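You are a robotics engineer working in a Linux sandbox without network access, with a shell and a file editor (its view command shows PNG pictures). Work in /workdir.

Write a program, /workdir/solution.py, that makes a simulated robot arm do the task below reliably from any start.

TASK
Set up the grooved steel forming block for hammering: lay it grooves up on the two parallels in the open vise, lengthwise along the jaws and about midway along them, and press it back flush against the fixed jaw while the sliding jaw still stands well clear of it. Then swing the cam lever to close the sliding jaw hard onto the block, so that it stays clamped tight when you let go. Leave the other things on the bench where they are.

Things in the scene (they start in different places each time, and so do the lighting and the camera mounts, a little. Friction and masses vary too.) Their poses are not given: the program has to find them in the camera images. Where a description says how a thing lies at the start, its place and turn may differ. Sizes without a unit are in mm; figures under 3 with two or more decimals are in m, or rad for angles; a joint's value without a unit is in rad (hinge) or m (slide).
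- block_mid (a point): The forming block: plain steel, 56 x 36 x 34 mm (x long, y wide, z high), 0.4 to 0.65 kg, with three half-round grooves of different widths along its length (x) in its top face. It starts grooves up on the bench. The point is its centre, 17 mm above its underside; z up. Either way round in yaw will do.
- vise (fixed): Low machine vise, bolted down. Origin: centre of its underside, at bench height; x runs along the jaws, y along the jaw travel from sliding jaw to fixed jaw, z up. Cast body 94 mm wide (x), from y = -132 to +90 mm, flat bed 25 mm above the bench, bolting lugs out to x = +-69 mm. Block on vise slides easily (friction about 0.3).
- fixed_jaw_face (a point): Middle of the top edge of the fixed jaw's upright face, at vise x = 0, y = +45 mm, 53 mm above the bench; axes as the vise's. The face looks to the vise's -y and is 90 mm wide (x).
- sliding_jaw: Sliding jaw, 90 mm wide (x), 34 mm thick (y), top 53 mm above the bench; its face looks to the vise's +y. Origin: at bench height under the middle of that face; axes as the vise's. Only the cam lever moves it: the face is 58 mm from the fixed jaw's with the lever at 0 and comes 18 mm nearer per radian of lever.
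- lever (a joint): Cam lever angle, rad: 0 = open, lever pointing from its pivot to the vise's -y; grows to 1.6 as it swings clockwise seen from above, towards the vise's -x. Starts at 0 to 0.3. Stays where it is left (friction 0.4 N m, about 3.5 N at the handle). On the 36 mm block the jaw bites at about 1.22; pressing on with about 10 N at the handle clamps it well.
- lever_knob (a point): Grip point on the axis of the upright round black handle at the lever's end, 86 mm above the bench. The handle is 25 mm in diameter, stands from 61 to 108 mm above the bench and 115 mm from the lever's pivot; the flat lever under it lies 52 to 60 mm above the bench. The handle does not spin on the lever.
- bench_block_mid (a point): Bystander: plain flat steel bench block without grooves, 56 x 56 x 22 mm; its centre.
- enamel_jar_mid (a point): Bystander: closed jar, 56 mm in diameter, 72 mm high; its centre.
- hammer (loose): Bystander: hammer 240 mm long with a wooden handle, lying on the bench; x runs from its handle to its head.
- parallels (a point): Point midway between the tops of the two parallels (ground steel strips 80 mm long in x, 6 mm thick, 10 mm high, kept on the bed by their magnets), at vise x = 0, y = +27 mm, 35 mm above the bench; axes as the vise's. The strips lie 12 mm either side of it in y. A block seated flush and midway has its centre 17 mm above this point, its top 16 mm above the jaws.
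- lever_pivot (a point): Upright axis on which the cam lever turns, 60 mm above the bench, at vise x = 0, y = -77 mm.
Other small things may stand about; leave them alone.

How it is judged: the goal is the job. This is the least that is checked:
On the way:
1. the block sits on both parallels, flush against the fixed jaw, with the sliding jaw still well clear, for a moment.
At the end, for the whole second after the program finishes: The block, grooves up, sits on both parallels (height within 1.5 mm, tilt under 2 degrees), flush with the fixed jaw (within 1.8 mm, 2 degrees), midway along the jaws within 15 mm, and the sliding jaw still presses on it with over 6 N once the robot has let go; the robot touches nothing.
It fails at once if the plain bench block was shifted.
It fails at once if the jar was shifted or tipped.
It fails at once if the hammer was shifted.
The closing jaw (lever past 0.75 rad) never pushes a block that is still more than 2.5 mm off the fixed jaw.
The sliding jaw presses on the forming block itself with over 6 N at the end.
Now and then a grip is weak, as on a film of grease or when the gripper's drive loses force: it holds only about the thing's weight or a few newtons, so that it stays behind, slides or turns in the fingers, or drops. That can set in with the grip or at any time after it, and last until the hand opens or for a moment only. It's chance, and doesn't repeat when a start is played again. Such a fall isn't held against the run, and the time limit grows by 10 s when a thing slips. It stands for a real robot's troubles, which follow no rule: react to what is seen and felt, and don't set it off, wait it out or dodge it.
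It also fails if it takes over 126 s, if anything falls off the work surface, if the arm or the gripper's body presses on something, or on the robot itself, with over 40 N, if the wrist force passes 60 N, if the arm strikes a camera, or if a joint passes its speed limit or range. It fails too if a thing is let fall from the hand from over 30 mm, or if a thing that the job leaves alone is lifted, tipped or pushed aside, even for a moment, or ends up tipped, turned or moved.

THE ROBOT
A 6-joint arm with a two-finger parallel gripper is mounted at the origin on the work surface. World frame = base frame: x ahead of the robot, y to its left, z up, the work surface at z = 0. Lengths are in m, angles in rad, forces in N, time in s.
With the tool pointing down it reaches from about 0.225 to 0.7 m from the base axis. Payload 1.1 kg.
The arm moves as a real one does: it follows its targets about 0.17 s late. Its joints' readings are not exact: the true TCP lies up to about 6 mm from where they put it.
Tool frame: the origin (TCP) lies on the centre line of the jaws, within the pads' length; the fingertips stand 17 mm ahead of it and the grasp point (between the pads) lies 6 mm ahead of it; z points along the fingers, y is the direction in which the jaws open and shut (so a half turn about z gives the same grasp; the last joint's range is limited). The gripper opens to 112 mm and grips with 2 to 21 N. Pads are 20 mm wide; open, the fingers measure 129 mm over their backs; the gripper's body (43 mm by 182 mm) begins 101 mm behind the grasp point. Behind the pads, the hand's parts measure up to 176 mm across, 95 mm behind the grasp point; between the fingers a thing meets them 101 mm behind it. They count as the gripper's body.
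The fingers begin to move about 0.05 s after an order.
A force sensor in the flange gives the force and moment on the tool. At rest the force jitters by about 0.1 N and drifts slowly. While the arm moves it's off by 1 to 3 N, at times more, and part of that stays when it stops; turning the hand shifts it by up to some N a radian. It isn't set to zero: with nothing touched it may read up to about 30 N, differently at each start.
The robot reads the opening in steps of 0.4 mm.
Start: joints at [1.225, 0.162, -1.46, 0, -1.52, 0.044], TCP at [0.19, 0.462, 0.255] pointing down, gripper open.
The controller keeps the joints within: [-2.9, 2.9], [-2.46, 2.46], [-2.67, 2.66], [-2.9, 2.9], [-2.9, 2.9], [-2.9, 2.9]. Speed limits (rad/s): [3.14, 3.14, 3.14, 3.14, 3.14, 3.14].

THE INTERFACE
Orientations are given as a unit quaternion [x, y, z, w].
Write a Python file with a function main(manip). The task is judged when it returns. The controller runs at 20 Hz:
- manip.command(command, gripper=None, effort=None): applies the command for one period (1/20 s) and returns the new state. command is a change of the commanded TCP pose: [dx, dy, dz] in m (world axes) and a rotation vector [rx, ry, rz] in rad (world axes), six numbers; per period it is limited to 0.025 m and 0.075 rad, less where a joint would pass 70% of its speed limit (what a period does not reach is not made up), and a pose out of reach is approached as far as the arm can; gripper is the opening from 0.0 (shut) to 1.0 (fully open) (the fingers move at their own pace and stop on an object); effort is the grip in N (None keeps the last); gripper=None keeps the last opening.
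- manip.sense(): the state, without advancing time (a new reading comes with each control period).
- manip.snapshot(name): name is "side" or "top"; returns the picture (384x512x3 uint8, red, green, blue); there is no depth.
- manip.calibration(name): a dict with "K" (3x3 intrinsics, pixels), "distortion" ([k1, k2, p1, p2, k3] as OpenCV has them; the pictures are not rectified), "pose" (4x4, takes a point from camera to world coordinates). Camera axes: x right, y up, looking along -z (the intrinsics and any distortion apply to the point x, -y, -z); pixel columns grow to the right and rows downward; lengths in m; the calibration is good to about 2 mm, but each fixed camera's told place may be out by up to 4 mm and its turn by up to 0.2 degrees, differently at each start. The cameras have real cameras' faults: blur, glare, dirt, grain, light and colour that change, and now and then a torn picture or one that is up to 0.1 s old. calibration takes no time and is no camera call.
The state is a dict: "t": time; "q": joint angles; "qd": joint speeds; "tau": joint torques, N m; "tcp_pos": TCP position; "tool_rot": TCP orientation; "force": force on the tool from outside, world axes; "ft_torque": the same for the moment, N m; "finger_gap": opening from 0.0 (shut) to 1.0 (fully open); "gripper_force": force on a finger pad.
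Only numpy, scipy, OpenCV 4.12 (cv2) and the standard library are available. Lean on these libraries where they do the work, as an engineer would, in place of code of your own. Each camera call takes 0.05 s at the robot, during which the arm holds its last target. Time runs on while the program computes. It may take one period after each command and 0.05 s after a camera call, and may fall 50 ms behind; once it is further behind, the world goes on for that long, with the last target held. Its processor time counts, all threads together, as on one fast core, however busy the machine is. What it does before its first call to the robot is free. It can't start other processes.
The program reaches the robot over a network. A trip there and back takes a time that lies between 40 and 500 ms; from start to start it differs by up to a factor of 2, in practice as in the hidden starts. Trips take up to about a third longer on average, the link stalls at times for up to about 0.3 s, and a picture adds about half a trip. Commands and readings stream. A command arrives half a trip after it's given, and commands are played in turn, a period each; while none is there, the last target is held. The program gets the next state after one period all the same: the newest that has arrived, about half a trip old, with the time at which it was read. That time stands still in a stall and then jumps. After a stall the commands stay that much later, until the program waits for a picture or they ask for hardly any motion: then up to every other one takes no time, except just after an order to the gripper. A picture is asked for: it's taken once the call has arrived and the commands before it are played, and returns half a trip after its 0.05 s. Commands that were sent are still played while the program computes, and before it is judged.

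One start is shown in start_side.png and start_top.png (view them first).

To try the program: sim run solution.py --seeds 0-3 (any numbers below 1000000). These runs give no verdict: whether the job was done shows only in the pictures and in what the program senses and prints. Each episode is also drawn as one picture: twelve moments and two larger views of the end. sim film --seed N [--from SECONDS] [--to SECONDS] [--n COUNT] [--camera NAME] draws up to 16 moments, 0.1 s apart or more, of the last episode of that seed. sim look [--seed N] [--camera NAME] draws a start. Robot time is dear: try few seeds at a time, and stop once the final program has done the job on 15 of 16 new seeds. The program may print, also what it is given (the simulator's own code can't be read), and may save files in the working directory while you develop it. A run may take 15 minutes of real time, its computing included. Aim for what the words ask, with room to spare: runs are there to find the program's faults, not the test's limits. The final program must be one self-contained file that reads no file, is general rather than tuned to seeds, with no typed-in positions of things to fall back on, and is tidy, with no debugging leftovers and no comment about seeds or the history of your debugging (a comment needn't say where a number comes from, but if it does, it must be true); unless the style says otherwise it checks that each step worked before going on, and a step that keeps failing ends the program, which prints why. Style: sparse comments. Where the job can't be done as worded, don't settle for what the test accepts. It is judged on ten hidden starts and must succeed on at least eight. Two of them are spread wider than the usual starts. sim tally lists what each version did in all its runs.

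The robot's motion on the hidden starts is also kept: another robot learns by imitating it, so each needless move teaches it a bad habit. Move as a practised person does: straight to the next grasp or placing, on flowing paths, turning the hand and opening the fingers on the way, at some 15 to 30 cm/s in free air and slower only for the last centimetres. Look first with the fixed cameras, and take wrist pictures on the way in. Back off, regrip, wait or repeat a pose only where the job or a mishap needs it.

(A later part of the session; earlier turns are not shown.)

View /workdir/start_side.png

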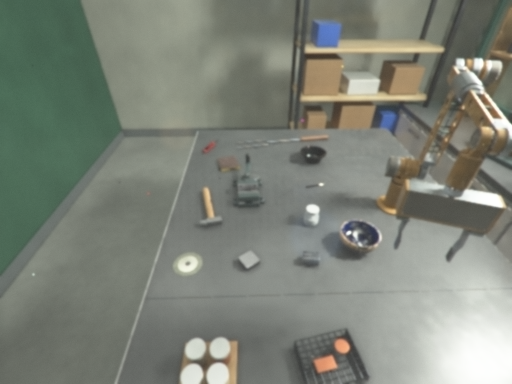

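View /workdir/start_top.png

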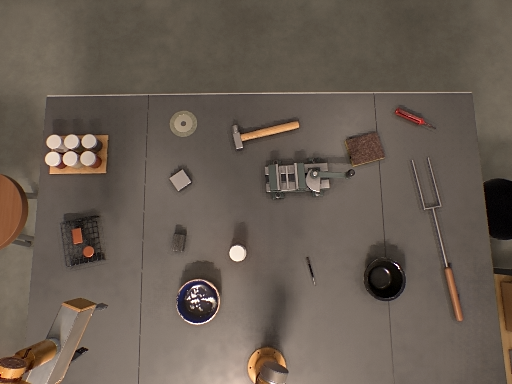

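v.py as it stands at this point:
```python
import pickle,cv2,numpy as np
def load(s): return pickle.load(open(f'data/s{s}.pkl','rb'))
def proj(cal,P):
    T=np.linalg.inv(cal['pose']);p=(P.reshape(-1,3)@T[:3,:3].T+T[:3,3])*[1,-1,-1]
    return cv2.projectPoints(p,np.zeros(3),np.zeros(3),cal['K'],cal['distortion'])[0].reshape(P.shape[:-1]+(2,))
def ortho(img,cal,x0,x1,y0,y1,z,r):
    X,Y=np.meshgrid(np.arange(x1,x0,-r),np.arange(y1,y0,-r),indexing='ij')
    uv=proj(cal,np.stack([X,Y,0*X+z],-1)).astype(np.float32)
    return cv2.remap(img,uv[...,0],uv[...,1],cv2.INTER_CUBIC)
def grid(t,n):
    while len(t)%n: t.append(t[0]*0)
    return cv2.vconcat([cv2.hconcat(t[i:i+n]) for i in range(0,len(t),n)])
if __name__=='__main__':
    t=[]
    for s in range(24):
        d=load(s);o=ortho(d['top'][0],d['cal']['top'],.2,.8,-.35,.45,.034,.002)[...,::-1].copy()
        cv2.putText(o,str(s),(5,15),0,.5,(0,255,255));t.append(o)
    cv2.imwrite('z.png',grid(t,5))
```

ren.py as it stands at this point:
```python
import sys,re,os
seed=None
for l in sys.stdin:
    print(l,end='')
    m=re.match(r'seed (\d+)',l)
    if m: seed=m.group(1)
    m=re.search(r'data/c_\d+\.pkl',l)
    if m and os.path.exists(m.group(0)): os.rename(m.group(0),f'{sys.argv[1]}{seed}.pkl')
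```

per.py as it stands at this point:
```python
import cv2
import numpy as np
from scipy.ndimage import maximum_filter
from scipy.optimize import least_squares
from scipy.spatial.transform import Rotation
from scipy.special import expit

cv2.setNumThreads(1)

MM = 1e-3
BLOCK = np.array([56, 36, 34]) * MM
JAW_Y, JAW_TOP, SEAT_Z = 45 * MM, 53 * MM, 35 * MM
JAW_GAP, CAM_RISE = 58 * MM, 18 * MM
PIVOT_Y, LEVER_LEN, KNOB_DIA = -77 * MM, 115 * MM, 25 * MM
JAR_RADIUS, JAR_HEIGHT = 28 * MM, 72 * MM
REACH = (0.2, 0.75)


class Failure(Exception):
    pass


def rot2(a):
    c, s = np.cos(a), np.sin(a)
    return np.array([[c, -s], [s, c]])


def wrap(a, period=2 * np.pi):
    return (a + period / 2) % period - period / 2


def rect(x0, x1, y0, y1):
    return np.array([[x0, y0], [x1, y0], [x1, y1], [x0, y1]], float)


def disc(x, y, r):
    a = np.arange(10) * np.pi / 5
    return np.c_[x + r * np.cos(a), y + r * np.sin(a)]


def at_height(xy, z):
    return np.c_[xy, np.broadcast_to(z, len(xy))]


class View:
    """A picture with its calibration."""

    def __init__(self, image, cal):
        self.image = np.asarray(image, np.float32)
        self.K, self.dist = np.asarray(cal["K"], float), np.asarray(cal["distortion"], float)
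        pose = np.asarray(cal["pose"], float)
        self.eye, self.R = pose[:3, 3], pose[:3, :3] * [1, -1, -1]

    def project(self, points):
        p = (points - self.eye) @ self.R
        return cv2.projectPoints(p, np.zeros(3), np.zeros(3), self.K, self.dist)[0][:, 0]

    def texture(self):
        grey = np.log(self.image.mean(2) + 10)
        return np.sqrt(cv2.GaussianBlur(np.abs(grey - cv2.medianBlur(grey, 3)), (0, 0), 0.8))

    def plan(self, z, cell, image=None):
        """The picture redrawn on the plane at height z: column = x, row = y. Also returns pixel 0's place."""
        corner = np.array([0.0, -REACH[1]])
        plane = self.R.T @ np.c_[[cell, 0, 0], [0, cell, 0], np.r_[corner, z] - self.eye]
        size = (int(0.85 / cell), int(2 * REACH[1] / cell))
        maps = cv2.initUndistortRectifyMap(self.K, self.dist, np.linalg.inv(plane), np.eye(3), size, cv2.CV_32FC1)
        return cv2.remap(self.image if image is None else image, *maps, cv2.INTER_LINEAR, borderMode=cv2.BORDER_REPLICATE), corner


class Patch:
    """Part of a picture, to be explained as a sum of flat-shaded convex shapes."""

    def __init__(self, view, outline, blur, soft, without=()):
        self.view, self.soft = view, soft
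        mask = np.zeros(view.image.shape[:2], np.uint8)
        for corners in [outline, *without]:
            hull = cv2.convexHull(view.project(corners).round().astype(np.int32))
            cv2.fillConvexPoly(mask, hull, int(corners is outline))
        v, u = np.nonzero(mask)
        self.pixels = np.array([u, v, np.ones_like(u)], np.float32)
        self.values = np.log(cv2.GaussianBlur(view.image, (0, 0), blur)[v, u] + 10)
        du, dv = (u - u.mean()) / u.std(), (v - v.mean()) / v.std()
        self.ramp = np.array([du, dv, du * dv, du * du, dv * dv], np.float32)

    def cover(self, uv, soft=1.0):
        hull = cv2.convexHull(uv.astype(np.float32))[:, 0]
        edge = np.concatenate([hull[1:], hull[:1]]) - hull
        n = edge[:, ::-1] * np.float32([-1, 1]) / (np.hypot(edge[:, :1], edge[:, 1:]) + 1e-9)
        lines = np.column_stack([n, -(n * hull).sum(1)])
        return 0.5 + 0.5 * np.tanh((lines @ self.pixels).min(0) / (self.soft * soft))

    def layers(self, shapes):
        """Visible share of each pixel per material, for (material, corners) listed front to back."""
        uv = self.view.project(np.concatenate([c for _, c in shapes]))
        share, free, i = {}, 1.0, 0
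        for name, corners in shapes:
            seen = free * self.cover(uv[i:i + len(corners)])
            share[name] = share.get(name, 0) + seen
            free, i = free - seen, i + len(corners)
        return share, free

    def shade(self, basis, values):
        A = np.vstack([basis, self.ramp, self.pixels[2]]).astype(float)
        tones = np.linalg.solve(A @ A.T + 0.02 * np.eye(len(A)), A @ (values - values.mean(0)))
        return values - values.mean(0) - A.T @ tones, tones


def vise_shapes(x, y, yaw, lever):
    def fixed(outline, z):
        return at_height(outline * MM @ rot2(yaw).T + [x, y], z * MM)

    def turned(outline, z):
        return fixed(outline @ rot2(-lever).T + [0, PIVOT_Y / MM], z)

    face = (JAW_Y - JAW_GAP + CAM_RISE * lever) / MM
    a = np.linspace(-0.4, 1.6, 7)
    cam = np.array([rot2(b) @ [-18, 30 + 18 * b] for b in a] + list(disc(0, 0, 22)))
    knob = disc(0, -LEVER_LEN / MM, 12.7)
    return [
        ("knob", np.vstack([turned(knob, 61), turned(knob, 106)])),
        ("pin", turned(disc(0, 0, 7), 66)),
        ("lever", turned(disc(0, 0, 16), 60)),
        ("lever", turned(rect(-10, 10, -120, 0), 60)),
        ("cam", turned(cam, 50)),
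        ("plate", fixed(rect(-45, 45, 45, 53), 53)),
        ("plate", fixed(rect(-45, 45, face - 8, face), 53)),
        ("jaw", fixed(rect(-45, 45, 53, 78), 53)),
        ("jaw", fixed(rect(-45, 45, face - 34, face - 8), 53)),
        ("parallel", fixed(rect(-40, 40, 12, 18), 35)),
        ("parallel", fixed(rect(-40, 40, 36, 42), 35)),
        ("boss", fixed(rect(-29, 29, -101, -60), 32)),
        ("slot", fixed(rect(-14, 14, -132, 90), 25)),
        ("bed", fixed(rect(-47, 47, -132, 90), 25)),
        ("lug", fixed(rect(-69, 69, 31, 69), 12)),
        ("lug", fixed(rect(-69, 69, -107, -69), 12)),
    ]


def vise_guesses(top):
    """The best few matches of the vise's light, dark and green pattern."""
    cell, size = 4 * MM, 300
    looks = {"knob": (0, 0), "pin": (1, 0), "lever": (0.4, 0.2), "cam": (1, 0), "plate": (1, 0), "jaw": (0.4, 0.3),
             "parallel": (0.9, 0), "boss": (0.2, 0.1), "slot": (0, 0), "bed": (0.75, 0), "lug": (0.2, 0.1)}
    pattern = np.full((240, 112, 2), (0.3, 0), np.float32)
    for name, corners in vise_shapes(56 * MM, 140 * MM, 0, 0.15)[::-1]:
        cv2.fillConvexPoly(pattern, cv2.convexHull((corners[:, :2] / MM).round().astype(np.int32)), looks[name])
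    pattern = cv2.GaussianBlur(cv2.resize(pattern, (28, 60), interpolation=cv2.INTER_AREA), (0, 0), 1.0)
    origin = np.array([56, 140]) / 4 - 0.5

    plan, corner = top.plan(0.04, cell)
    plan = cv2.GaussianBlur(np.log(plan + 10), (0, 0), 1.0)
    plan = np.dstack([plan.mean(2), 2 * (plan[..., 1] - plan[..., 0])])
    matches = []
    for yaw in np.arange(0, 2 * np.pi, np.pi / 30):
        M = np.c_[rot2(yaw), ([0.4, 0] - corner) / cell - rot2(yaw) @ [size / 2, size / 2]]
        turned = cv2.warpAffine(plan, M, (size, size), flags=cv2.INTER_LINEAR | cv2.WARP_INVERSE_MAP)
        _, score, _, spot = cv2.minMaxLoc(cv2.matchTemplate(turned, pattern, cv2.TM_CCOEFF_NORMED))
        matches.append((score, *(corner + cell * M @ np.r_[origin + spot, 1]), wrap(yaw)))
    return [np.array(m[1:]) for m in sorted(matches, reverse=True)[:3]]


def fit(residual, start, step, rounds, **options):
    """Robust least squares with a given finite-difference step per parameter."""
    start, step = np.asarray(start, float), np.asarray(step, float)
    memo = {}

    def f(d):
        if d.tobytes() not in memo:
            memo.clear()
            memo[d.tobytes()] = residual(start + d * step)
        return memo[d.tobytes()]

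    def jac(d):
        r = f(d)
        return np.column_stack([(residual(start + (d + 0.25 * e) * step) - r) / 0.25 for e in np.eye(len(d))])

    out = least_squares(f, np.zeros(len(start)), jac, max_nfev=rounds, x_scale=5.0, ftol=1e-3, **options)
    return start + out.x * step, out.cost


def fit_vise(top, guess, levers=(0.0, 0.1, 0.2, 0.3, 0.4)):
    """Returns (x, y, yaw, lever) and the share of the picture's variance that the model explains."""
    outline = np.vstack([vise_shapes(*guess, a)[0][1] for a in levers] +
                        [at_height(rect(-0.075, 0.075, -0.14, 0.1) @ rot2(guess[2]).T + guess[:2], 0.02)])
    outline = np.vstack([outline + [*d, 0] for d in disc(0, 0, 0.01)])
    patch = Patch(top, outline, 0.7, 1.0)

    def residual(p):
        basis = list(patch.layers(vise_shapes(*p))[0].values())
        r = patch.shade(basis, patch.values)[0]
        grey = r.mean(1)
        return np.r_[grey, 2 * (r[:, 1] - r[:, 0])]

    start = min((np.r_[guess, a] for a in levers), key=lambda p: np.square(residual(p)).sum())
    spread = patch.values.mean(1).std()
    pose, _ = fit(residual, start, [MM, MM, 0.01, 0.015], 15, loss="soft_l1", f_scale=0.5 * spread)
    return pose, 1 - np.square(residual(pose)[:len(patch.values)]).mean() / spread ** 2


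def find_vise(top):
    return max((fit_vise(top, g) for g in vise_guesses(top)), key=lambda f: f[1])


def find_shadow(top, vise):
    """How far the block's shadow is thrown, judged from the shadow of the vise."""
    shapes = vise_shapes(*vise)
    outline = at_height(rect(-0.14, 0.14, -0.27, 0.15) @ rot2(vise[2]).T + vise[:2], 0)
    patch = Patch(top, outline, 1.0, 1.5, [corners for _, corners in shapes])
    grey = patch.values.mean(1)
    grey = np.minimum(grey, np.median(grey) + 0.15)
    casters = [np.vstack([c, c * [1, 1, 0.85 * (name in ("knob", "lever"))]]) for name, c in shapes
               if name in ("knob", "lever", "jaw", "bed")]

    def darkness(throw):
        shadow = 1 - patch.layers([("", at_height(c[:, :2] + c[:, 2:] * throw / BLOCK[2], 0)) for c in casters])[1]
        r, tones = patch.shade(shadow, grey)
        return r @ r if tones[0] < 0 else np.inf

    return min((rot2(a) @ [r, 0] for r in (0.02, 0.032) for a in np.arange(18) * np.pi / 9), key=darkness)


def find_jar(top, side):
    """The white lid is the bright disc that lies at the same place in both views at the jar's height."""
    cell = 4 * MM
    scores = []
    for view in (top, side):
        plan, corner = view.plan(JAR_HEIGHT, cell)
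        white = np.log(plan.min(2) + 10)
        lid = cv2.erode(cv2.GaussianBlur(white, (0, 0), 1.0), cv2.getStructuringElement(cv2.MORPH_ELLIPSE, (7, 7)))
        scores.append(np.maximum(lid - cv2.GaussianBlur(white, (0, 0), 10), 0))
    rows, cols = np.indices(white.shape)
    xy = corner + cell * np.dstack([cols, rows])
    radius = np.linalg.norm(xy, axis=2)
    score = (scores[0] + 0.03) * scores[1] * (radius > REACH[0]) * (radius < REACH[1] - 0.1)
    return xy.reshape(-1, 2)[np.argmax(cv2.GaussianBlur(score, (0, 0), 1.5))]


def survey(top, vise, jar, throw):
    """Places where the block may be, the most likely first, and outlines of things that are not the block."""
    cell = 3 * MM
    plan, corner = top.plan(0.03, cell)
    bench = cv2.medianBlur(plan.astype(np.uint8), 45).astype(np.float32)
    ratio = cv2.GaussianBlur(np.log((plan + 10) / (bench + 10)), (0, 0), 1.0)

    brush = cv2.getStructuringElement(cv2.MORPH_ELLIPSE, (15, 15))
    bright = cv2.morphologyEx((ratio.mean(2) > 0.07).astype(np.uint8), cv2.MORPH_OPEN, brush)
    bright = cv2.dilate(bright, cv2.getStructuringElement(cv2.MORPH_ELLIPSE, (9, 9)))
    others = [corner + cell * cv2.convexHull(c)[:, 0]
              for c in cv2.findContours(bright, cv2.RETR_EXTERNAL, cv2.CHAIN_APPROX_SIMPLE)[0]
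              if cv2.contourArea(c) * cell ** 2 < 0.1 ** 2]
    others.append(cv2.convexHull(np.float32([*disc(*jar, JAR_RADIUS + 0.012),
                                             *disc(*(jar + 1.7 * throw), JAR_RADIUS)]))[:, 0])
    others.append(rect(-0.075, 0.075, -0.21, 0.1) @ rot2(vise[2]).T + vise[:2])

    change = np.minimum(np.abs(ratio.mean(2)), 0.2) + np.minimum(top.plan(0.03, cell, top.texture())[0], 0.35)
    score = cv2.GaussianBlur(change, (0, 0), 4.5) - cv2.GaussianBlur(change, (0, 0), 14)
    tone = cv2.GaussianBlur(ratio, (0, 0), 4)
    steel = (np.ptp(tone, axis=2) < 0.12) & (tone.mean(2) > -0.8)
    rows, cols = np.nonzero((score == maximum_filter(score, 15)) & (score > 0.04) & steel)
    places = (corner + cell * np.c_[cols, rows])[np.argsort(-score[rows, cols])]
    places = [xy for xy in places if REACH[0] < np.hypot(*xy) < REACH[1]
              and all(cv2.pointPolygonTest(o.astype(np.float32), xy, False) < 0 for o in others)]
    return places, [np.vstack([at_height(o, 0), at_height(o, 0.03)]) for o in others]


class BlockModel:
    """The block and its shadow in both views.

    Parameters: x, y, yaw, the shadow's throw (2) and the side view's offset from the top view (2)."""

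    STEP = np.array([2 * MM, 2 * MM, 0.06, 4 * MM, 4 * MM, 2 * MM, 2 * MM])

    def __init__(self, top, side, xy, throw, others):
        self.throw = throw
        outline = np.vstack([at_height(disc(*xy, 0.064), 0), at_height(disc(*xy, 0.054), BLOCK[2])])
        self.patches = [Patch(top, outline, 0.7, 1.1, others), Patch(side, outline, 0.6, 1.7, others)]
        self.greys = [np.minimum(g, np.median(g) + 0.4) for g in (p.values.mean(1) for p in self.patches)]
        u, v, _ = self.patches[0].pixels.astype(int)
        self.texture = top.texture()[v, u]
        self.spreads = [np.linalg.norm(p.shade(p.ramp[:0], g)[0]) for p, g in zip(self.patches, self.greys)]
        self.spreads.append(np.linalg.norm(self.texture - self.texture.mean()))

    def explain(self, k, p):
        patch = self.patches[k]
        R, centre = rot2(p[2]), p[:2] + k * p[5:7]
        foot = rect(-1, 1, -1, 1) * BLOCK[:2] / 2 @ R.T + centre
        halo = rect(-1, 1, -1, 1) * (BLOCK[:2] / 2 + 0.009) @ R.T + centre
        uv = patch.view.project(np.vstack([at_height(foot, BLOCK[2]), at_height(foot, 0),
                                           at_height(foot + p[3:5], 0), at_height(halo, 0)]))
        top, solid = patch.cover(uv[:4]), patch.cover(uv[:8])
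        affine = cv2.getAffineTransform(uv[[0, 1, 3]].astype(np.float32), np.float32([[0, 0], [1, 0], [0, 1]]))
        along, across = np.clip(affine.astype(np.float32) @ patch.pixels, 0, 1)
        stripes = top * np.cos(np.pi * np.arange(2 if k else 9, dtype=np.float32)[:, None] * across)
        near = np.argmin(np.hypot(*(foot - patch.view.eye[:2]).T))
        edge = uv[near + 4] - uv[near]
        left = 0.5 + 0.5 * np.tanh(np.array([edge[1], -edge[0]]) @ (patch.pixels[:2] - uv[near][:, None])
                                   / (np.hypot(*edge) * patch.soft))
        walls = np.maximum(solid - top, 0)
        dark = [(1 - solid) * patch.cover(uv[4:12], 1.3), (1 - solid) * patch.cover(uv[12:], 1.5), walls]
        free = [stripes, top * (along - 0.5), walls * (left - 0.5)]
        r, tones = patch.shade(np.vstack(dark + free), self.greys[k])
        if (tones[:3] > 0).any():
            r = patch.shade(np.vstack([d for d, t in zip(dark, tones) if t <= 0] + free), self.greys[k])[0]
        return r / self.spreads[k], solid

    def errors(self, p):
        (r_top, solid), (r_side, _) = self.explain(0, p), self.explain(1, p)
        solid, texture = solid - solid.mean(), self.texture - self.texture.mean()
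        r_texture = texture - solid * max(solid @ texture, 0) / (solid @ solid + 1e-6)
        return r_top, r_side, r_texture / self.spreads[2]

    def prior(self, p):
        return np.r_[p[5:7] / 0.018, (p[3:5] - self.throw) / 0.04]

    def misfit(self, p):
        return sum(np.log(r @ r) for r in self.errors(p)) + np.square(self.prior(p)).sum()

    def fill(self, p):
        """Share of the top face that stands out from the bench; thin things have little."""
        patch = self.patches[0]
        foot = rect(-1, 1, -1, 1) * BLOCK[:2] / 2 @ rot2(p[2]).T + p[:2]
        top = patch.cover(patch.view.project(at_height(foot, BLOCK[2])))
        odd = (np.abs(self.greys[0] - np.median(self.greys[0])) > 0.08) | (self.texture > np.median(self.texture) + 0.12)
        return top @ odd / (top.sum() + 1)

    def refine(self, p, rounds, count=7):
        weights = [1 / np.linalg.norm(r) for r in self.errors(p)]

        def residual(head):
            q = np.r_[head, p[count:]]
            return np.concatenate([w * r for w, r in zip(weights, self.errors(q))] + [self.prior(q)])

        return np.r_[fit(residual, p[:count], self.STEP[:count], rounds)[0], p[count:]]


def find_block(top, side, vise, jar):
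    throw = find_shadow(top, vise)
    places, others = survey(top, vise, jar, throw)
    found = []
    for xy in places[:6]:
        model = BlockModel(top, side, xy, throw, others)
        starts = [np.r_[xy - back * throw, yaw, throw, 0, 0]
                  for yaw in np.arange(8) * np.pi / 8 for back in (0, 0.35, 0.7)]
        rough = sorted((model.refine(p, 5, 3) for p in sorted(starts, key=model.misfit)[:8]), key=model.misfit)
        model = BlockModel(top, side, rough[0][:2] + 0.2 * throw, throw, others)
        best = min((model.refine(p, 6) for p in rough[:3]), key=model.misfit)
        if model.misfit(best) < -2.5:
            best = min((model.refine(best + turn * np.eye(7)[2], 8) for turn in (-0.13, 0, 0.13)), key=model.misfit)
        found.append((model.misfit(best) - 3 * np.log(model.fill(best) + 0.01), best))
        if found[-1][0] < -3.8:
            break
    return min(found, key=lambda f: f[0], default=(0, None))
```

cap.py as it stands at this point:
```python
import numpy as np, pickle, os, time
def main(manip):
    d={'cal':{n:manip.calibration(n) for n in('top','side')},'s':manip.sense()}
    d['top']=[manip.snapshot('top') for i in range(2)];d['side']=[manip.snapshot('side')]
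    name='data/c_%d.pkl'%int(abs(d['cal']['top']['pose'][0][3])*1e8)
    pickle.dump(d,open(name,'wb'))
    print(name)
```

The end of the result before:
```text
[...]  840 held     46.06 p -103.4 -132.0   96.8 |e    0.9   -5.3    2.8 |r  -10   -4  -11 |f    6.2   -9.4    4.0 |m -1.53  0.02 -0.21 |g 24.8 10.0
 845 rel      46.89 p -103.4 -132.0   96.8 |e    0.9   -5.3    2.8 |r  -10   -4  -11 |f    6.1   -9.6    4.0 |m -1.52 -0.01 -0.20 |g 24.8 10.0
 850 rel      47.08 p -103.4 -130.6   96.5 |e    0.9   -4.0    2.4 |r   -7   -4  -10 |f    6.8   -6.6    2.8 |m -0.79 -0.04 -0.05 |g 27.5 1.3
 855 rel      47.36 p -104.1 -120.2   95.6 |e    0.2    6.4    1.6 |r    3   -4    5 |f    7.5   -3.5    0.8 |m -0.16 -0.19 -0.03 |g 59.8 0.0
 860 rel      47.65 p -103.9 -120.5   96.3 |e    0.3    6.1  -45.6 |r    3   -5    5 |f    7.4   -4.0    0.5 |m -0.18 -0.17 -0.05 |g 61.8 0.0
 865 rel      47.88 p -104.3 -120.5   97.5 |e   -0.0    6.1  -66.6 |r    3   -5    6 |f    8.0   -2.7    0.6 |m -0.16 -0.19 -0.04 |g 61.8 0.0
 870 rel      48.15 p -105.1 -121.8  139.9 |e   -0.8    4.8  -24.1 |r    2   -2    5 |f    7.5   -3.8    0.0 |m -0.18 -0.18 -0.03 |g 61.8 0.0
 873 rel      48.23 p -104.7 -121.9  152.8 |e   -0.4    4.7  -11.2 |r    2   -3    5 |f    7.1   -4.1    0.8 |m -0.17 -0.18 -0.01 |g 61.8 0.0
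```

```bash
cd /workdir; cat > k.py <<'E'
import pickle,numpy as np,cv2
from scipy.spatial.transform import Rotation
np.set_printoptions(suppress=True,linewidth=200,precision=4)
d=pickle.load(open('logs/e0.pkl','rb'));L=d['log']
q=np.array([l['q'] for l in L]);p=np.array([l['tcp_pos'] for l in L]);R=Rotation.from_quat([l['tool_rot'] for l in L])
z=R.as_matrix()[:,:,2];r=p[:,0]*np.cos(q[:,0])+p[:,1]*np.sin(q[:,0]);zr=z[:,0]*np.cos(q[:,0])+z[:,1]*np.sin(q[:,0])
a,b=q[:,1],q[:,1]-q[:,2];o=a*0
A=np.vstack([np.c_[np.sin(a),np.cos(a),np.sin(b),np.cos(b),zr,o+1,o],np.c_[np.cos(a),-np.sin(a),np.cos(b),-np.sin(b),z[:,2],o,o+1]])
x,res,*_=np.linalg.lstsq(A,np.r_[r,p[:,2]],rcond=None);print(x,np.sqrt(res/len(A)))
for zz in(.04,.09,.14,.2): print(zz,x[5]+np.sqrt((np.hypot(*x[:2])+np.hypot(*x[2:4]))**2-(zz+x[4]-x[6])**2))
for i in (5,60,90,200,248,345,380,700,720,760,780,800,820,840,862,870):
    print(i,L[i]['tag'],round(L[i]['yaw'],2),R[i].inv().apply(np.mean([l['force'] for l in L[i-2:i+3]],0)).round(1),R[i].inv().apply(np.mean([l['ft_torque'] for l in L[i-2:i+3]],0)).round(2))
ims=[cv2.resize(d['p1'][215:345,230:360],None,fx=5,fy=5,interpolation=2),cv2.resize(d['p2'][110:240,180:310],None,fx=5,fy=5,interpolation=2),cv2.resize(d['p4'][115:245,215:345],None,fx=5,fy=5,interpolation=2)]
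cv2.imwrite('z.png',np.hstack(ims)[...,::-1])
E
python3 k.py
```

View /workdir/z.png

```text
[ 0.3834 -0.0001  0.4376 -0.0001  0.3022  0.0009  0.2011] [0.0001]
0.04 0.8097498343268411
0.09 0.799420486834656
0.14 0.7857770130834779
0.2 0.764777173992466
5 approach 1.14 [5.1 1.1 7.4] [-0.11  0.15  0.05]
60 down 0.45 [7.5 2.2 7.4] [-0.14  0.23  0.07]
90 down 0.45 [8.  2.  7.6] [-0.14  0.23  0.07]
200 close 0.45 [7.7 1.7 7.4] [-0.13  0.23  0.07]
248 lift 0.45 [ 7.4  1.5 12.1] [-0.14  0.22  0.08]
345 lower -0.28 [10.8  1.4 11.6] [-0.12  0.35  0.11]
380 lower -0.28 [10.5  1.2 11.3] [-0.12  0.33  0.1 ]
700 toknob 1.29 [ 5.6 -0.1  7.6] [-0.06  0.17  0.05]
720 grip 1.29 [4.9 0.1 8. ] [-0.07  0.13  0.05]
760 swing 0.91 [4.7 3.3 5.9] [-0.45  0.09 -0.12]
780 swing 0.51 [5.4 4.4 5.8] [-0.6  -0.05 -0.07]
800 swing 0.21 [5.4 6.1 5.3] [-0.97 -0.3   0.05]
820 swing 0.13 [5.4 7.7 5. ] [-1.31 -0.39  0.21]
840 held 0.13 [5.4 7.  4. ] [-1.32 -0.42  0.24]
862 rel 0.13 [8.5 2.7 7.4] [-0.16  0.26  0.09]
870 rel 0.13 [9.2 2.4 8.3] [-0.15  0.26  0.09]
```

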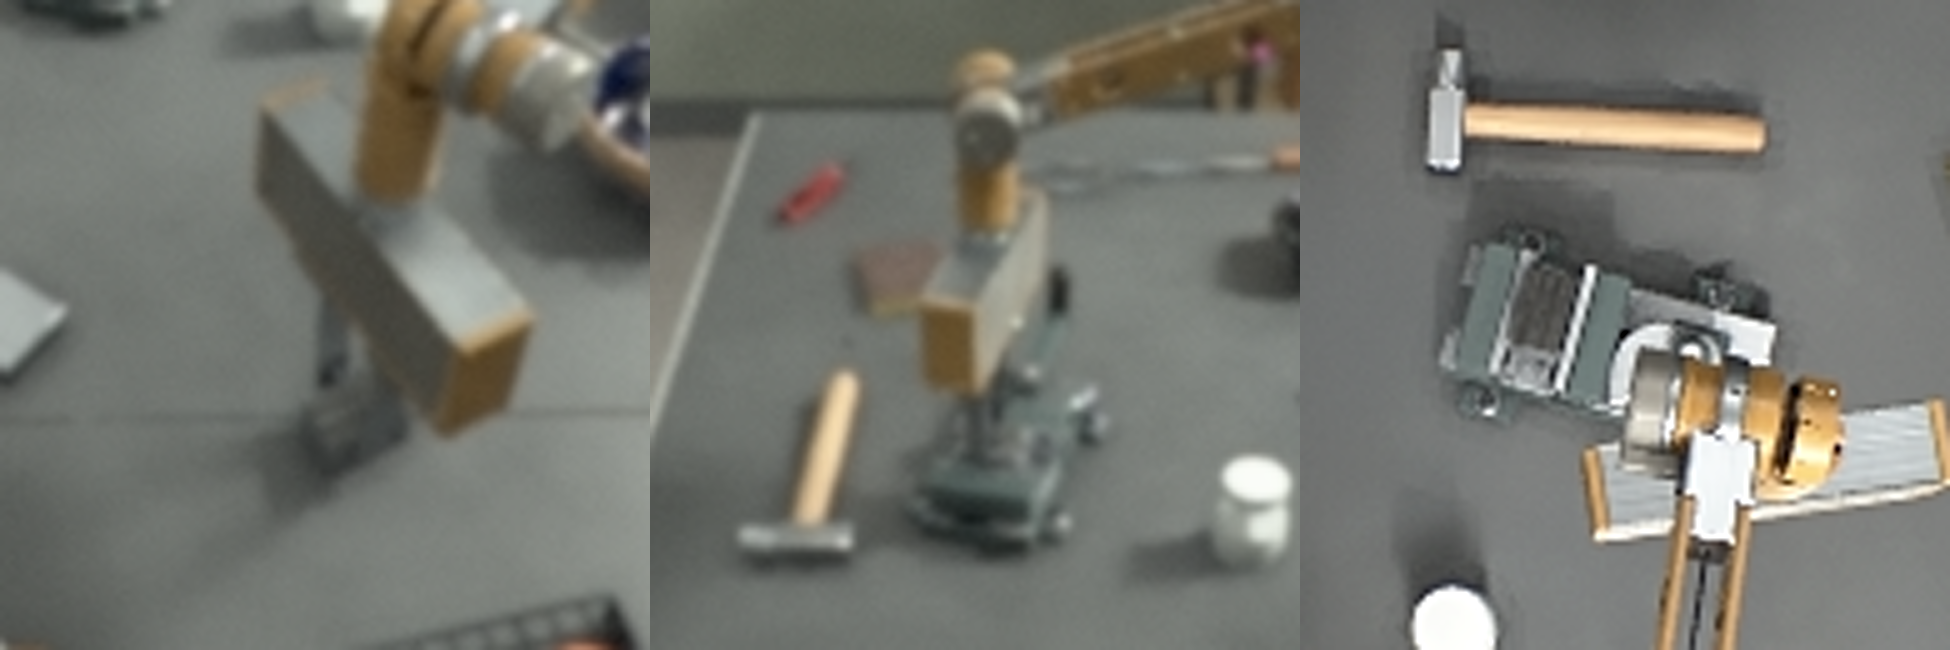

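```bash
cd /workdir; python3 - <<'E'
s=open('per.py').read()
s='"""Seat the grooved forming block in the vise and clamp it with the cam lever."""\nfrom collections import deque\n\n'+s
s=s.replace("from scipy.ndimage","from scipy.interpolate import BSpline\nfrom scipy.ndimage").replace("from scipy.special import expit\n","")
s=s.replace("REACH = (0.2, 0.75)\n",'''REACH = (0.2, 0.75)
KNOB_Z, BITE = 86 * MM, 1.22

DT = 0.05
START_TCP = (0.19, 0.462, 0.255)
FINGERTIP, GRASP_POINT, STROKE = 17 * MM, 6 * MM, 112 * MM
SENSOR_TO_PADS = 0.2
WRIST_RANGE = 2.75
TURN_RATE, ACCELERATION = 1.35, 0.7
OPENING = 66 * MM
# The block is held by its top 12 mm, so that the fingers stay above the jaws.
HOLD_Z = BLOCK[2] - 12 * MM + FINGERTIP
UP = np.array([0.0, 0.0, 1.0])
''')
s=s.replace("def find_block(top, side, vise, jar):\n    throw = find_shadow(top, vise)\n    places, others = survey(top, vise, jar, throw)\n",
'''def find_block(top, side, vise, jar, throw, near=None):
    """Returns the best misfit and its parameters."""
    places, others = survey(top, vise, jar, throw)
    places = [xy for xy in places if near is None or np.hypot(*(xy - near)) < 0.16]
''')
open('per.py','w').write(s)
E
cat > mot.py <<'E'


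class Vise:
    def __init__(self, x, y, yaw, lever):
        self.origin, self.yaw, self.lever = np.array([x, y]), yaw, float(np.clip(lever, 0, 0.6))
        self.ey = np.r_[rot2(yaw)[:, 1], 0]

    def point(self, x, y, z):
        return np.r_[self.origin + rot2(self.yaw) @ [x, y], z]

    def local(self, p):
        return (p[:2] - self.origin) @ rot2(self.yaw)

    def knob(self, angle, inset=0.0):
        x, y = rot2(-angle) @ [0, inset - LEVER_LEN]
        return self.point(x, y + PIVOT_Y, KNOB_Z + GRASP_POINT)

    def closing(self, angle):
        return np.r_[rot2(self.yaw - angle) @ [-1, 0], 0]

    def angle(self, p):
        x, y = self.local(p)
        return np.arctan2(-x, PIVOT_Y - y)


class Scene:
    def __init__(self, manip):
        self.manip = manip
        for _ in range(3):
            top, side = self.views()
            self.vise_pose, quality = find_vise(top)
            if quality > 0.45:
                break
        else:
            raise Failure("the vise is not to be seen")
        self.jar, self.throw = find_jar(top, side), find_shadow(top, self.vise_pose)
        self.block = self.locate_block(views=(top, side))

    def views(self):
        """Both cameras' pictures; grainy or torn ones are taken again and merged."""
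        tops = [self.manip.snapshot("top").astype(np.float32) for _ in range(2)]
        change = (tops[0] - tops[1]).mean(2) / (tops[0].mean() + 10)
        if np.percentile(np.std(change, axis=1), 90) > 0.04:
            tops += [self.manip.snapshot("top").astype(np.float32) for _ in range(2)]
        pictures = {"top": np.median(tops, axis=0), "side": self.manip.snapshot("side")}
        return [View(picture, self.manip.calibration(name)) for name, picture in pictures.items()]

    def locate_block(self, near=None, views=None):
        for _ in range(3):
            misfit, p = find_block(*(views or self.views()), self.vise_pose, self.jar, self.throw, near)
            if misfit < -2.6:
                return p[:3]
            views = None
        raise Failure("the forming block is not to be seen on the bench")


class Arm:
    """Keeps the commanded pose (tool down, turned by yaw) and the latest readings, which lag behind it."""

    def __init__(self, manip):
        self.manip, self.state = manip, manip.sense()
        axis = Rotation.from_quat(self.state["tool_rot"]).as_matrix()[:, 0]
        self.pos, self.yaw = np.array(START_TCP), np.arctan2(axis[1], axis[0])
        self.opening, self.effort = STROKE, 21.0
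        self.trail, self.wrenches, self.lags = deque(maxlen=30), deque(maxlen=12), deque([0.6], maxlen=15)
        self.zero = np.zeros(6)

    @property
    def tcp(self):
        return np.array(self.state["tcp_pos"])

    @property
    def gap(self):
        return self.state["finger_gap"] * STROKE

    @property
    def lag(self):
        """Time from giving a command to reading its result."""
        return max(0.3, float(np.median(self.lags)))

    def step(self, pos=None, yaw=None):
        pos, yaw = self.pos if pos is None else pos, self.yaw if yaw is None else yaw
        before = self.tcp
        self.state = self.manip.command(np.r_[pos - self.pos, 0, 0, yaw - self.yaw], self.opening / STROKE, self.effort)
        self.pos, self.yaw = pos, yaw
        to_tool = Rotation.from_quat(self.state["tool_rot"]).inv()
        self.wrenches.append(to_tool.apply([self.state["force"], self.state["ft_torque"]]).ravel())
        self.trail.appendleft(pos)
        if np.linalg.norm(self.tcp - before) > 0.1 * DT:
            self.lags.append(DT * np.argmin(np.linalg.norm(np.array(self.trail) - self.tcp, axis=1)))

    def tare(self):
        self.zero = np.median(self.wrenches, axis=0)

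    def wrench(self, count=3):
        recent = np.mean(list(self.wrenches)[-count:], axis=0) - self.zero
        return Rotation.from_quat(self.state["tool_rot"]).apply(recent.reshape(2, 3))

    @property
    def load(self):
        """Force on the fingers since the tare; its level part comes from the moment, which is steadier."""
        force, moment = self.wrench()
        return np.array([-moment[1] / SENSOR_TO_PADS, moment[0] / SENSOR_TO_PADS, force[2]])

    def wait(self, seconds, until=None):
        for _ in range(round(seconds / DT)):
            self.step()
            if until and until():
                return True
        return False

    def follow(self, points, yaws, speed, end_speed, until=None):
        """Runs along a dense path, easing in and out. True if `until` cut it short."""
        ds = np.maximum(np.linalg.norm(np.diff(points, axis=0), axis=1), 1e-7)
        heading = np.diff(points, axis=0) / ds[:, None]
        bend = np.linalg.norm(np.gradient(heading, axis=0), axis=1) / ds
        v = np.minimum.reduce([np.full(len(ds), speed), end_speed + 4 * (ds.sum() - np.cumsum(ds)),
                               TURN_RATE * ds / (np.abs(np.diff(yaws)) + 1e-9), np.sqrt(ACCELERATION / (bend + 1e-9))])
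        v[0] = min(v[0], 0.02)
        for order in (range(len(v)), range(len(v))[::-1]):
            for i, j in zip(order, order[1:]):
                v[j] = min(v[j], np.sqrt(v[i] ** 2 + 2 * ACCELERATION * ds[j]))
        times = np.r_[0, np.cumsum(ds / v)]
        for t in np.linspace(0, times[-1], int(np.ceil(times[-1] / DT)) + 1)[1:]:
            *pos, yaw = (np.interp(t, times, column) for column in (*points.T, yaws))
            self.step(np.array(pos), yaw)
            if until and until():
                return True
        return False

    def glide(self, via, yaw=None, speed=0.28, end_speed=0.03, turn=(0.0, 0.8), until=None):
        """A smooth curve drawn towards the points `via`, turning to yaw over the stretch `turn` of its length."""
        points = curve([self.pos, *via])
        way = np.r_[0, np.cumsum(np.linalg.norm(np.diff(points, axis=0), axis=1))] + 1e-9
        share = np.clip((way / way[-1] - turn[0]) / (turn[1] - turn[0]), 0, 1)
        share = 0.5 * share + 0.5 * share ** 2 * (3 - 2 * share)
        return self.follow(points, self.yaw + share * (0 if yaw is None else yaw - self.yaw), speed, end_speed, until)

    def creep(self, direction, distance, overrun, until):
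        """Feels its way, so slowly that the command is `overrun` past a touch when the touch is read."""
        count = int(np.ceil(distance / (min(overrun / self.lag, 0.025) * DT)))
        for _ in range(count):
            self.step(self.pos + direction * distance / count)
            if until():
                return True
        return False

    def close(self, width, until=None):
        """True if the fingers have closed on a thing of that width."""
        self.opening, gaps = 0.0, []
        self.wait(0.3)

        def shut():
            gaps.append(self.gap)
            steady = len(gaps) > 2 and np.ptp(gaps[-3:]) < 0.5 * MM
            return steady and (self.state["gripper_force"] > 0.7 * self.effort or self.gap < 5 * MM)

        self.wait(self.lag + 1.0, lambda: shut() or bool(until and until()))
        return self.holds(width) and self.state["gripper_force"] > 0.7 * self.effort

    def holds(self, width):
        return abs(self.gap - width) < 1.3 * MM

    def release(self, opening=OPENING):
        """Opens the fingers and, once they are moving, eases off what the arm was pressing with."""
        self.opening = opening
        self.wait(0.1)
        self.glide([self.tcp + 1 * MM * UP], speed=0.08)


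def curve(controls):
    degree = min(3, len(controls) - 1)
    knots = np.r_[[0] * degree, np.linspace(0, 1, len(controls) - degree + 1), [1] * degree]
    return BSpline(knots, np.array(controls), degree)(np.linspace(0, 1, 250))


def hand_yaws(yaw, *places):
    """The half turns of yaw that the last joint can take at all the places."""
    options = wrap(yaw, np.pi) + np.pi * np.arange(-1, 2)
    return [a for a in options if all(abs(np.arctan2(p[1], p[0]) - a) < WRIST_RANGE for p in places)]


def step_aside(arm, place):
    """Takes the arm out of both cameras' sight of a place."""
    bearing = np.arctan2(place[1], place[0]) - 0.5
    aside = np.r_[rot2(bearing) @ [np.clip(np.hypot(*place), 0.45, 0.6), 0], 0.16]
    if np.arctan2(arm.pos[1], arm.pos[0]) < bearing:
        aside[:2] = arm.pos[:2]
    arm.glide([np.r_[arm.pos[:2], 0.16], aside], np.clip(arm.yaw, bearing - 2, bearing + 2))
    arm.wait(0.25)


def pick(arm, vise, block):
    """Grips the block across its width. Returns the hand's yaw for the vise, or None if the grip is wrong."""
    slot = vise.point(0, 0, 0)
    grasp_yaw, slot_yaw = min(((a, b) for a in hand_yaws(block[2], block) for b in hand_yaws(vise.yaw, slot)),
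                              key=lambda ab: abs(ab[0] - arm.yaw) + 3 * abs(ab[1] - ab[0]) + abs(ab[1] - vise.yaw))
    grasp = np.r_[block[:2], HOLD_Z]
    arm.opening, arm.effort = OPENING, 21.0
    far = np.hypot(*(arm.pos - grasp)[:2]) > 0.02
    via = [np.r_[block[:2], np.clip(arm.pos[2], 0.12, 0.16)], grasp + 0.05 * UP] if far else []
    arm.glide([*via, grasp], grasp_yaw, turn=(0, 0.82))
    arm.tare()

    def blocked():
        return arm.load[2] > 10

    arm.wait(0.15)
    for _ in range(2):
        if arm.close(BLOCK[1], blocked):
            return slot_yaw
        if blocked() or not 0.03 < arm.gap < 0.05:
            break
        arm.opening = arm.gap + 12 * MM
        arm.wait(0.3)
    if abs(arm.gap - BLOCK[2]) < 0.7 * MM:
        arm.release()
        raise Failure("the block lies on its side")
    arm.release()
    return None


def carry_path(start, end, jar, knob):
    """Low over the bench and the jaws, and round the jar rather than over it where there is room."""
    middle = (start + end)[:2] / 2
    outward = rot2(np.pi / 2) @ (end - start)[:2]
    outward *= np.copysign(1, outward @ middle) / np.linalg.norm(outward)
    height = HOLD_Z + JAW_TOP + 22 * MM
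    for bow in (*np.arange(0, 0.17, 0.02), None):
        if bow is None:
            bow, height = 0, HOLD_Z + JAR_HEIGHT + 25 * MM
        via = [start + 0.03 * UP, np.r_[start[:2], height], np.r_[middle + bow * outward, height],
               np.r_[end[:2], height], np.r_[end[:2], (height + end[2]) / 2], end]
        points = curve([start, *via])[:, :2]
        if np.hypot(*points.T).max() < REACH[1] - 0.03 and all(
                np.hypot(*(points - thing[:2]).T).min() > 0.078 for thing in (jar, knob)):
            break
    return via


def carry(arm, vise, jar, slot_yaw, seat_z):
    """Brings the block to just above the gap between the jaws. Returns where it was lost, if it was."""
    middle = JAW_Y - (JAW_GAP - CAM_RISE * vise.lever) / 2
    above = vise.point(0, middle, seat_z + JAW_TOP - SEAT_Z + 3 * MM)
    held_at = [arm.tcp]

    def lost():
        if arm.gap > BLOCK[1] - 2 * MM:
            held_at.append(arm.tcp)
        return arm.gap < BLOCK[1] - 6 * MM

    if arm.glide(carry_path(arm.pos, above, jar, vise.knob(vise.lever)), slot_yaw, 0.25, 0.015, (0.12, 0.85), lost):
        return held_at[-1]
    arm.tare()
    for _ in range(3):
        touched = arm.creep(-UP, arm.pos[2] - seat_z - 3 * MM, 9 * MM, lambda: lost() or arm.load[2] > 4)
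        if lost():
            return held_at[-1]
        if not touched or arm.tcp[2] < seat_z + 15 * MM:
            return None
        # It stands on a jaw: the moment about the block tells which.
        arm.wait(0.3)
        force, moment = arm.wrench(5)
        side = np.sign(np.cross(vise.ey, UP) @ moment - (SENSOR_TO_PADS + 0.025) * force @ vise.ey)
        clear = np.r_[arm.pos[:2], arm.tcp[2] + 6 * MM]
        arm.glide([clear, clear - side * 7 * MM * vise.ey], speed=0.05)
        arm.wait(arm.lag)
    raise Failure("the block does not go between the jaws")


def press_home(arm, vise, seat_z):
    """Slides the held block against the fixed jaw and down onto the parallels. True if it is felt to be there."""
    def on_jaw(force):
        return -arm.load @ vise.ey > force

    def dropped():
        return arm.gap < BLOCK[1] - 6 * MM

    for _ in range(3):
        reach = JAW_Y - BLOCK[1] / 2 + 24 * MM - vise.local(arm.pos)[1]
        arm.creep(vise.ey, reach, 8 * MM, lambda: dropped() or arm.load[2] > 4 or on_jaw(2) or arm.gap > 0.04)
        if arm.load[2] < 4:
            break
        # It hangs low in the fingers and drags on a parallel.
        arm.glide([arm.tcp + 3 * MM * UP], speed=0.04)
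        arm.wait(arm.lag)
    if dropped() or not on_jaw(1.5):
        return False
    down = arm.creep(-UP, arm.pos[2] - seat_z + 14 * MM, 5 * MM, lambda: dropped() or arm.load[2] > 8)
    if down and not on_jaw(5):
        arm.creep(vise.ey, 10 * MM, 5 * MM, lambda: on_jaw(5))
    return down and on_jaw(4.5) and arm.holds(BLOCK[1]) and abs(arm.tcp[2] - seat_z) < 2.5 * MM


def seat(arm, vise, seat_z, held):
    """Leaves the block flush on the parallels and corrects the vise's place by the touch."""
    for attempt in range(4):
        if attempt or not held:
            y = min(vise.local(arm.tcp)[1] - max(arm.gap - BLOCK[1], 0) / 2, JAW_Y - 6 * MM)
            arm.release()
            arm.glide([vise.point(0, y, seat_z + 2 * MM)], speed=0.06)
            arm.wait(arm.lag)
            if not arm.close(BLOCK[1]):
                continue
            seat_z = arm.tcp[2]
            arm.glide([arm.pos + 3 * MM * UP], speed=0.04)
            arm.wait(arm.lag + 0.4)
            arm.tare()
        if press_home(arm, vise, seat_z):
            error = vise.local(arm.tcp)[1] - (JAW_Y - BLOCK[1] / 2)
            if abs(error) < 13 * MM:
                vise.origin = vise.origin + error * vise.ey[:2]
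                arm.release()
                return
    arm.release()
    raise Failure("the block does not seat against the fixed jaw")


def place_block(arm, scene, vise):
    block = scene.block
    for _ in range(5):
        slot_yaw = pick(arm, vise, block)
        if slot_yaw is None:
            print("the grip on the block is wrong; looking again")
            near = block[:2]
        else:
            gripped_at, grasp_yaw = arm.tcp, arm.yaw
            seat_z = gripped_at[2] + SEAT_Z
            lost_at = carry(arm, vise, scene.jar, slot_yaw, seat_z)
            if lost_at is None or np.hypot(*(vise.local(lost_at) - [0, 18 * MM])) < 20 * MM:
                return seat(arm, vise, seat_z, held=lost_at is None)
            print("the block slipped out of the fingers")
            arm.opening = OPENING
            if lost_at[2] - gripped_at[2] < 25 * MM:
                block = np.r_[gripped_at[:2], grasp_yaw]
                arm.glide([np.r_[arm.pos[:2], max(arm.pos[2], 0.075)]])
                continue
            near = lost_at[:2]
        step_aside(arm, near)
        block = scene.locate_block(near)
    raise Failure("the block could not be brought to the vise")


def swing(arm, vise, angle):
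    """Swings the held handle until the jaw bites. Returns the lever's angle and whether it was pressed home."""
    yaw_open, last = arm.yaw + angle, [angle]

    def slipped():
        if arm.gap > KNOB_DIA - 2 * MM:
            last.append(vise.angle(arm.tcp) - (arm.gap - KNOB_DIA) / 2 / LEVER_LEN)
        return abs(arm.gap - KNOB_DIA) > 6 * MM

    def push():
        return -arm.load @ vise.closing(last[-1])

    if angle < BITE:
        arc = np.linspace(angle, BITE, 120)
        arm.follow(np.array([vise.knob(a) for a in arc]), yaw_open - arc, 0.16, 0.03, lambda: slipped() or push() > 14)
    for _ in range(round(6 / DT)):
        if slipped() or push() > 11 or vise.angle(arm.pos) > BITE + 0.42:
            break
        speed = 11 * MM / arm.lag * np.clip((11 - push()) / 6, 0.3, 1)
        arm.step(arm.pos + speed * DT * vise.closing(BITE + 0.05))
    return last[-1], push() > 11 and not slipped() and abs(last[-1] - BITE - 0.04) < 0.14


def clamp(arm, vise):
    angle = vise.lever
    options = [a for a in hand_yaws(vise.yaw + np.pi / 2 - angle, vise.knob(angle))
               if abs(np.arctan2(*vise.knob(BITE)[1::-1]) - (a + angle - BITE)) < WRIST_RANGE]
    yaw_open = min(options, key=lambda a: abs(a - arm.yaw)) + angle
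    # The open fingers come in from the pivot's side, one on either side of the handle.
    via = [arm.pos + 0.025 * UP, np.r_[arm.pos[:2], 0.125], vise.knob(angle, 0.07) + 0.025 * UP]
    for _ in range(4):
        arm.glide([*via, vise.knob(angle)], yaw_open - angle, turn=(0.12, 0.78))
        arm.wait(0.15)
        arm.tare()
        arm.effort, home = 15.0, False
        if arm.close(KNOB_DIA):
            angle, home = swing(arm, vise, angle)
        lost = arm.gap < KNOB_DIA - 6 * MM
        if lost:
            arm.glide([np.r_[arm.pos[:2], 0.14]])
        else:
            arm.release(max(OPENING, arm.gap + 10 * MM))
        if home:
            arm.glide([arm.pos + 0.06 * UP])
            return
        print("the lever is not home; gripping it again")
        arm.opening = OPENING
        arm.wait(arm.lag)
        via = [vise.knob(angle) + 0.05 * UP] * 2 if lost else []
    arm.glide([arm.pos + 0.06 * UP])
    raise Failure("the lever does not clamp the block")


def main(manip):
    try:
        scene = Scene(manip)
        arm, vise = Arm(manip), Vise(*scene.vise_pose)
        place_block(arm, scene, vise)
        clamp(arm, vise)
        print("the block is seated and clamped")
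    except Failure as why:
        print("stopped:", why)
E
cat > dev_tail.py <<'E'


import pickle, sys, traceback
_main = main
class Proxy:
    def __init__(s,m):
        s.m=m;s.d={'cal':{n:m.calibration(n) for n in('top','side')},'top':[],'side':[],'log':[]};s.arm=None
    def sense(s): return s.m.sense()
    def calibration(s,n): return s.m.calibration(n)
    def snapshot(s,n):
        i=s.m.snapshot(n);s.d[n].append(i);return i
    def command(s,c,g=None,e=None):
        st=s.m.command(c,g,e);f=sys._getframe(1);a=f.f_locals['self'];names=[]
        while f:
            names.append(f.f_code.co_name);f=f.f_back
        tag=[n for n in names if n in('pick','carry','press_home','seat','swing','clamp','step_aside','place_block')][0][:5]+'.'+[n for n in names if n in('step','creep','glide','close','wait','release','follow')][-1][:3]
        s.d['log'].append(dict(st,cmd=f_pos(a,c),yaw=a.yaw+c[5],tag=tag,lag=a.lag,load=a.load if a.wrenches else np.zeros(3),open=g));return st
def f_pos(a,c): return a.pos+c[:3]
def main(m):
    p=Proxy(m);fb=find_block;fv=find_vise
    def fb2(*a):
        r=fb(*a);p.d.setdefault('blocks',[]).append(r);return r
    def fv2(*a):
        r=fv(*a);p.d['vise']=r[0];p.d['q']=r[1];return r
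    globals().update(find_block=fb2,find_vise=fv2)
    try: _main(p)
    except Exception: traceback.print_exc(file=sys.stdout)
    for i in range(6): m.command(np.zeros(6))
    p.d['end']=m.snapshot('top')
    name='data/c_%d.pkl'%int(abs(p.d['cal']['top']['pose'][0][3])*1e8)
    pickle.dump(p.d,open(name,'wb'));print(name)
E
cat > build.sh <<'E'
cat per.py mot.py > solution.py; cat solution.py dev_tail.py > dev.py
E
python3 - <<'E'
import v,numpy as np
o=[]
for s in range(24):
    t=[i.astype(np.float32) for i in v.load(s)['top']]
    c=(t[0]-t[1]).mean(2)/(t[0].mean()+10);o.append(round(float(np.percentile(c.std(1),90)),3))
print(o)
E
sh build.sh; sim run dev.py --seeds 1-2 | python3 ren.py logs/r
```

```text
[0.016, 0.013, 0.107, 0.029, 0.032, 0.01, 0.093, 0.013, 0.042, 0.121, 0.028, 0.044, 0.035, 0.103, 0.06, 0.023, 0.087, 0.032, 0.03, 0.011, 0.08, 0.021, 0.072, 0.01]
seed 1: ran (23.65 s, 1.14 s of it while the program computed)
  peaks (forces smoothed over 0.04 s; joint_speed as a share of its limit): {'wrist_N': 19.92, 'joint_speed': 0.53}
  printed:
    the block is seated and clamped
    data/c_37823361.pkl
seed 2: ran (26.38 s, 1.15 s of it while the program computed)
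  peaks (forces smoothed over 0.04 s; joint_speed as a share of its limit): {'wrist_N': 21.08, 'joint_speed': 0.54}
  printed:
    the block is seated and clamped
    data/c_38790972.pkl
seed 1 drawn, picture: /workdir/pics/film_27_1.png
seed 2 drawn, picture: /workdir/pics/film_27_2.png
2 run
```

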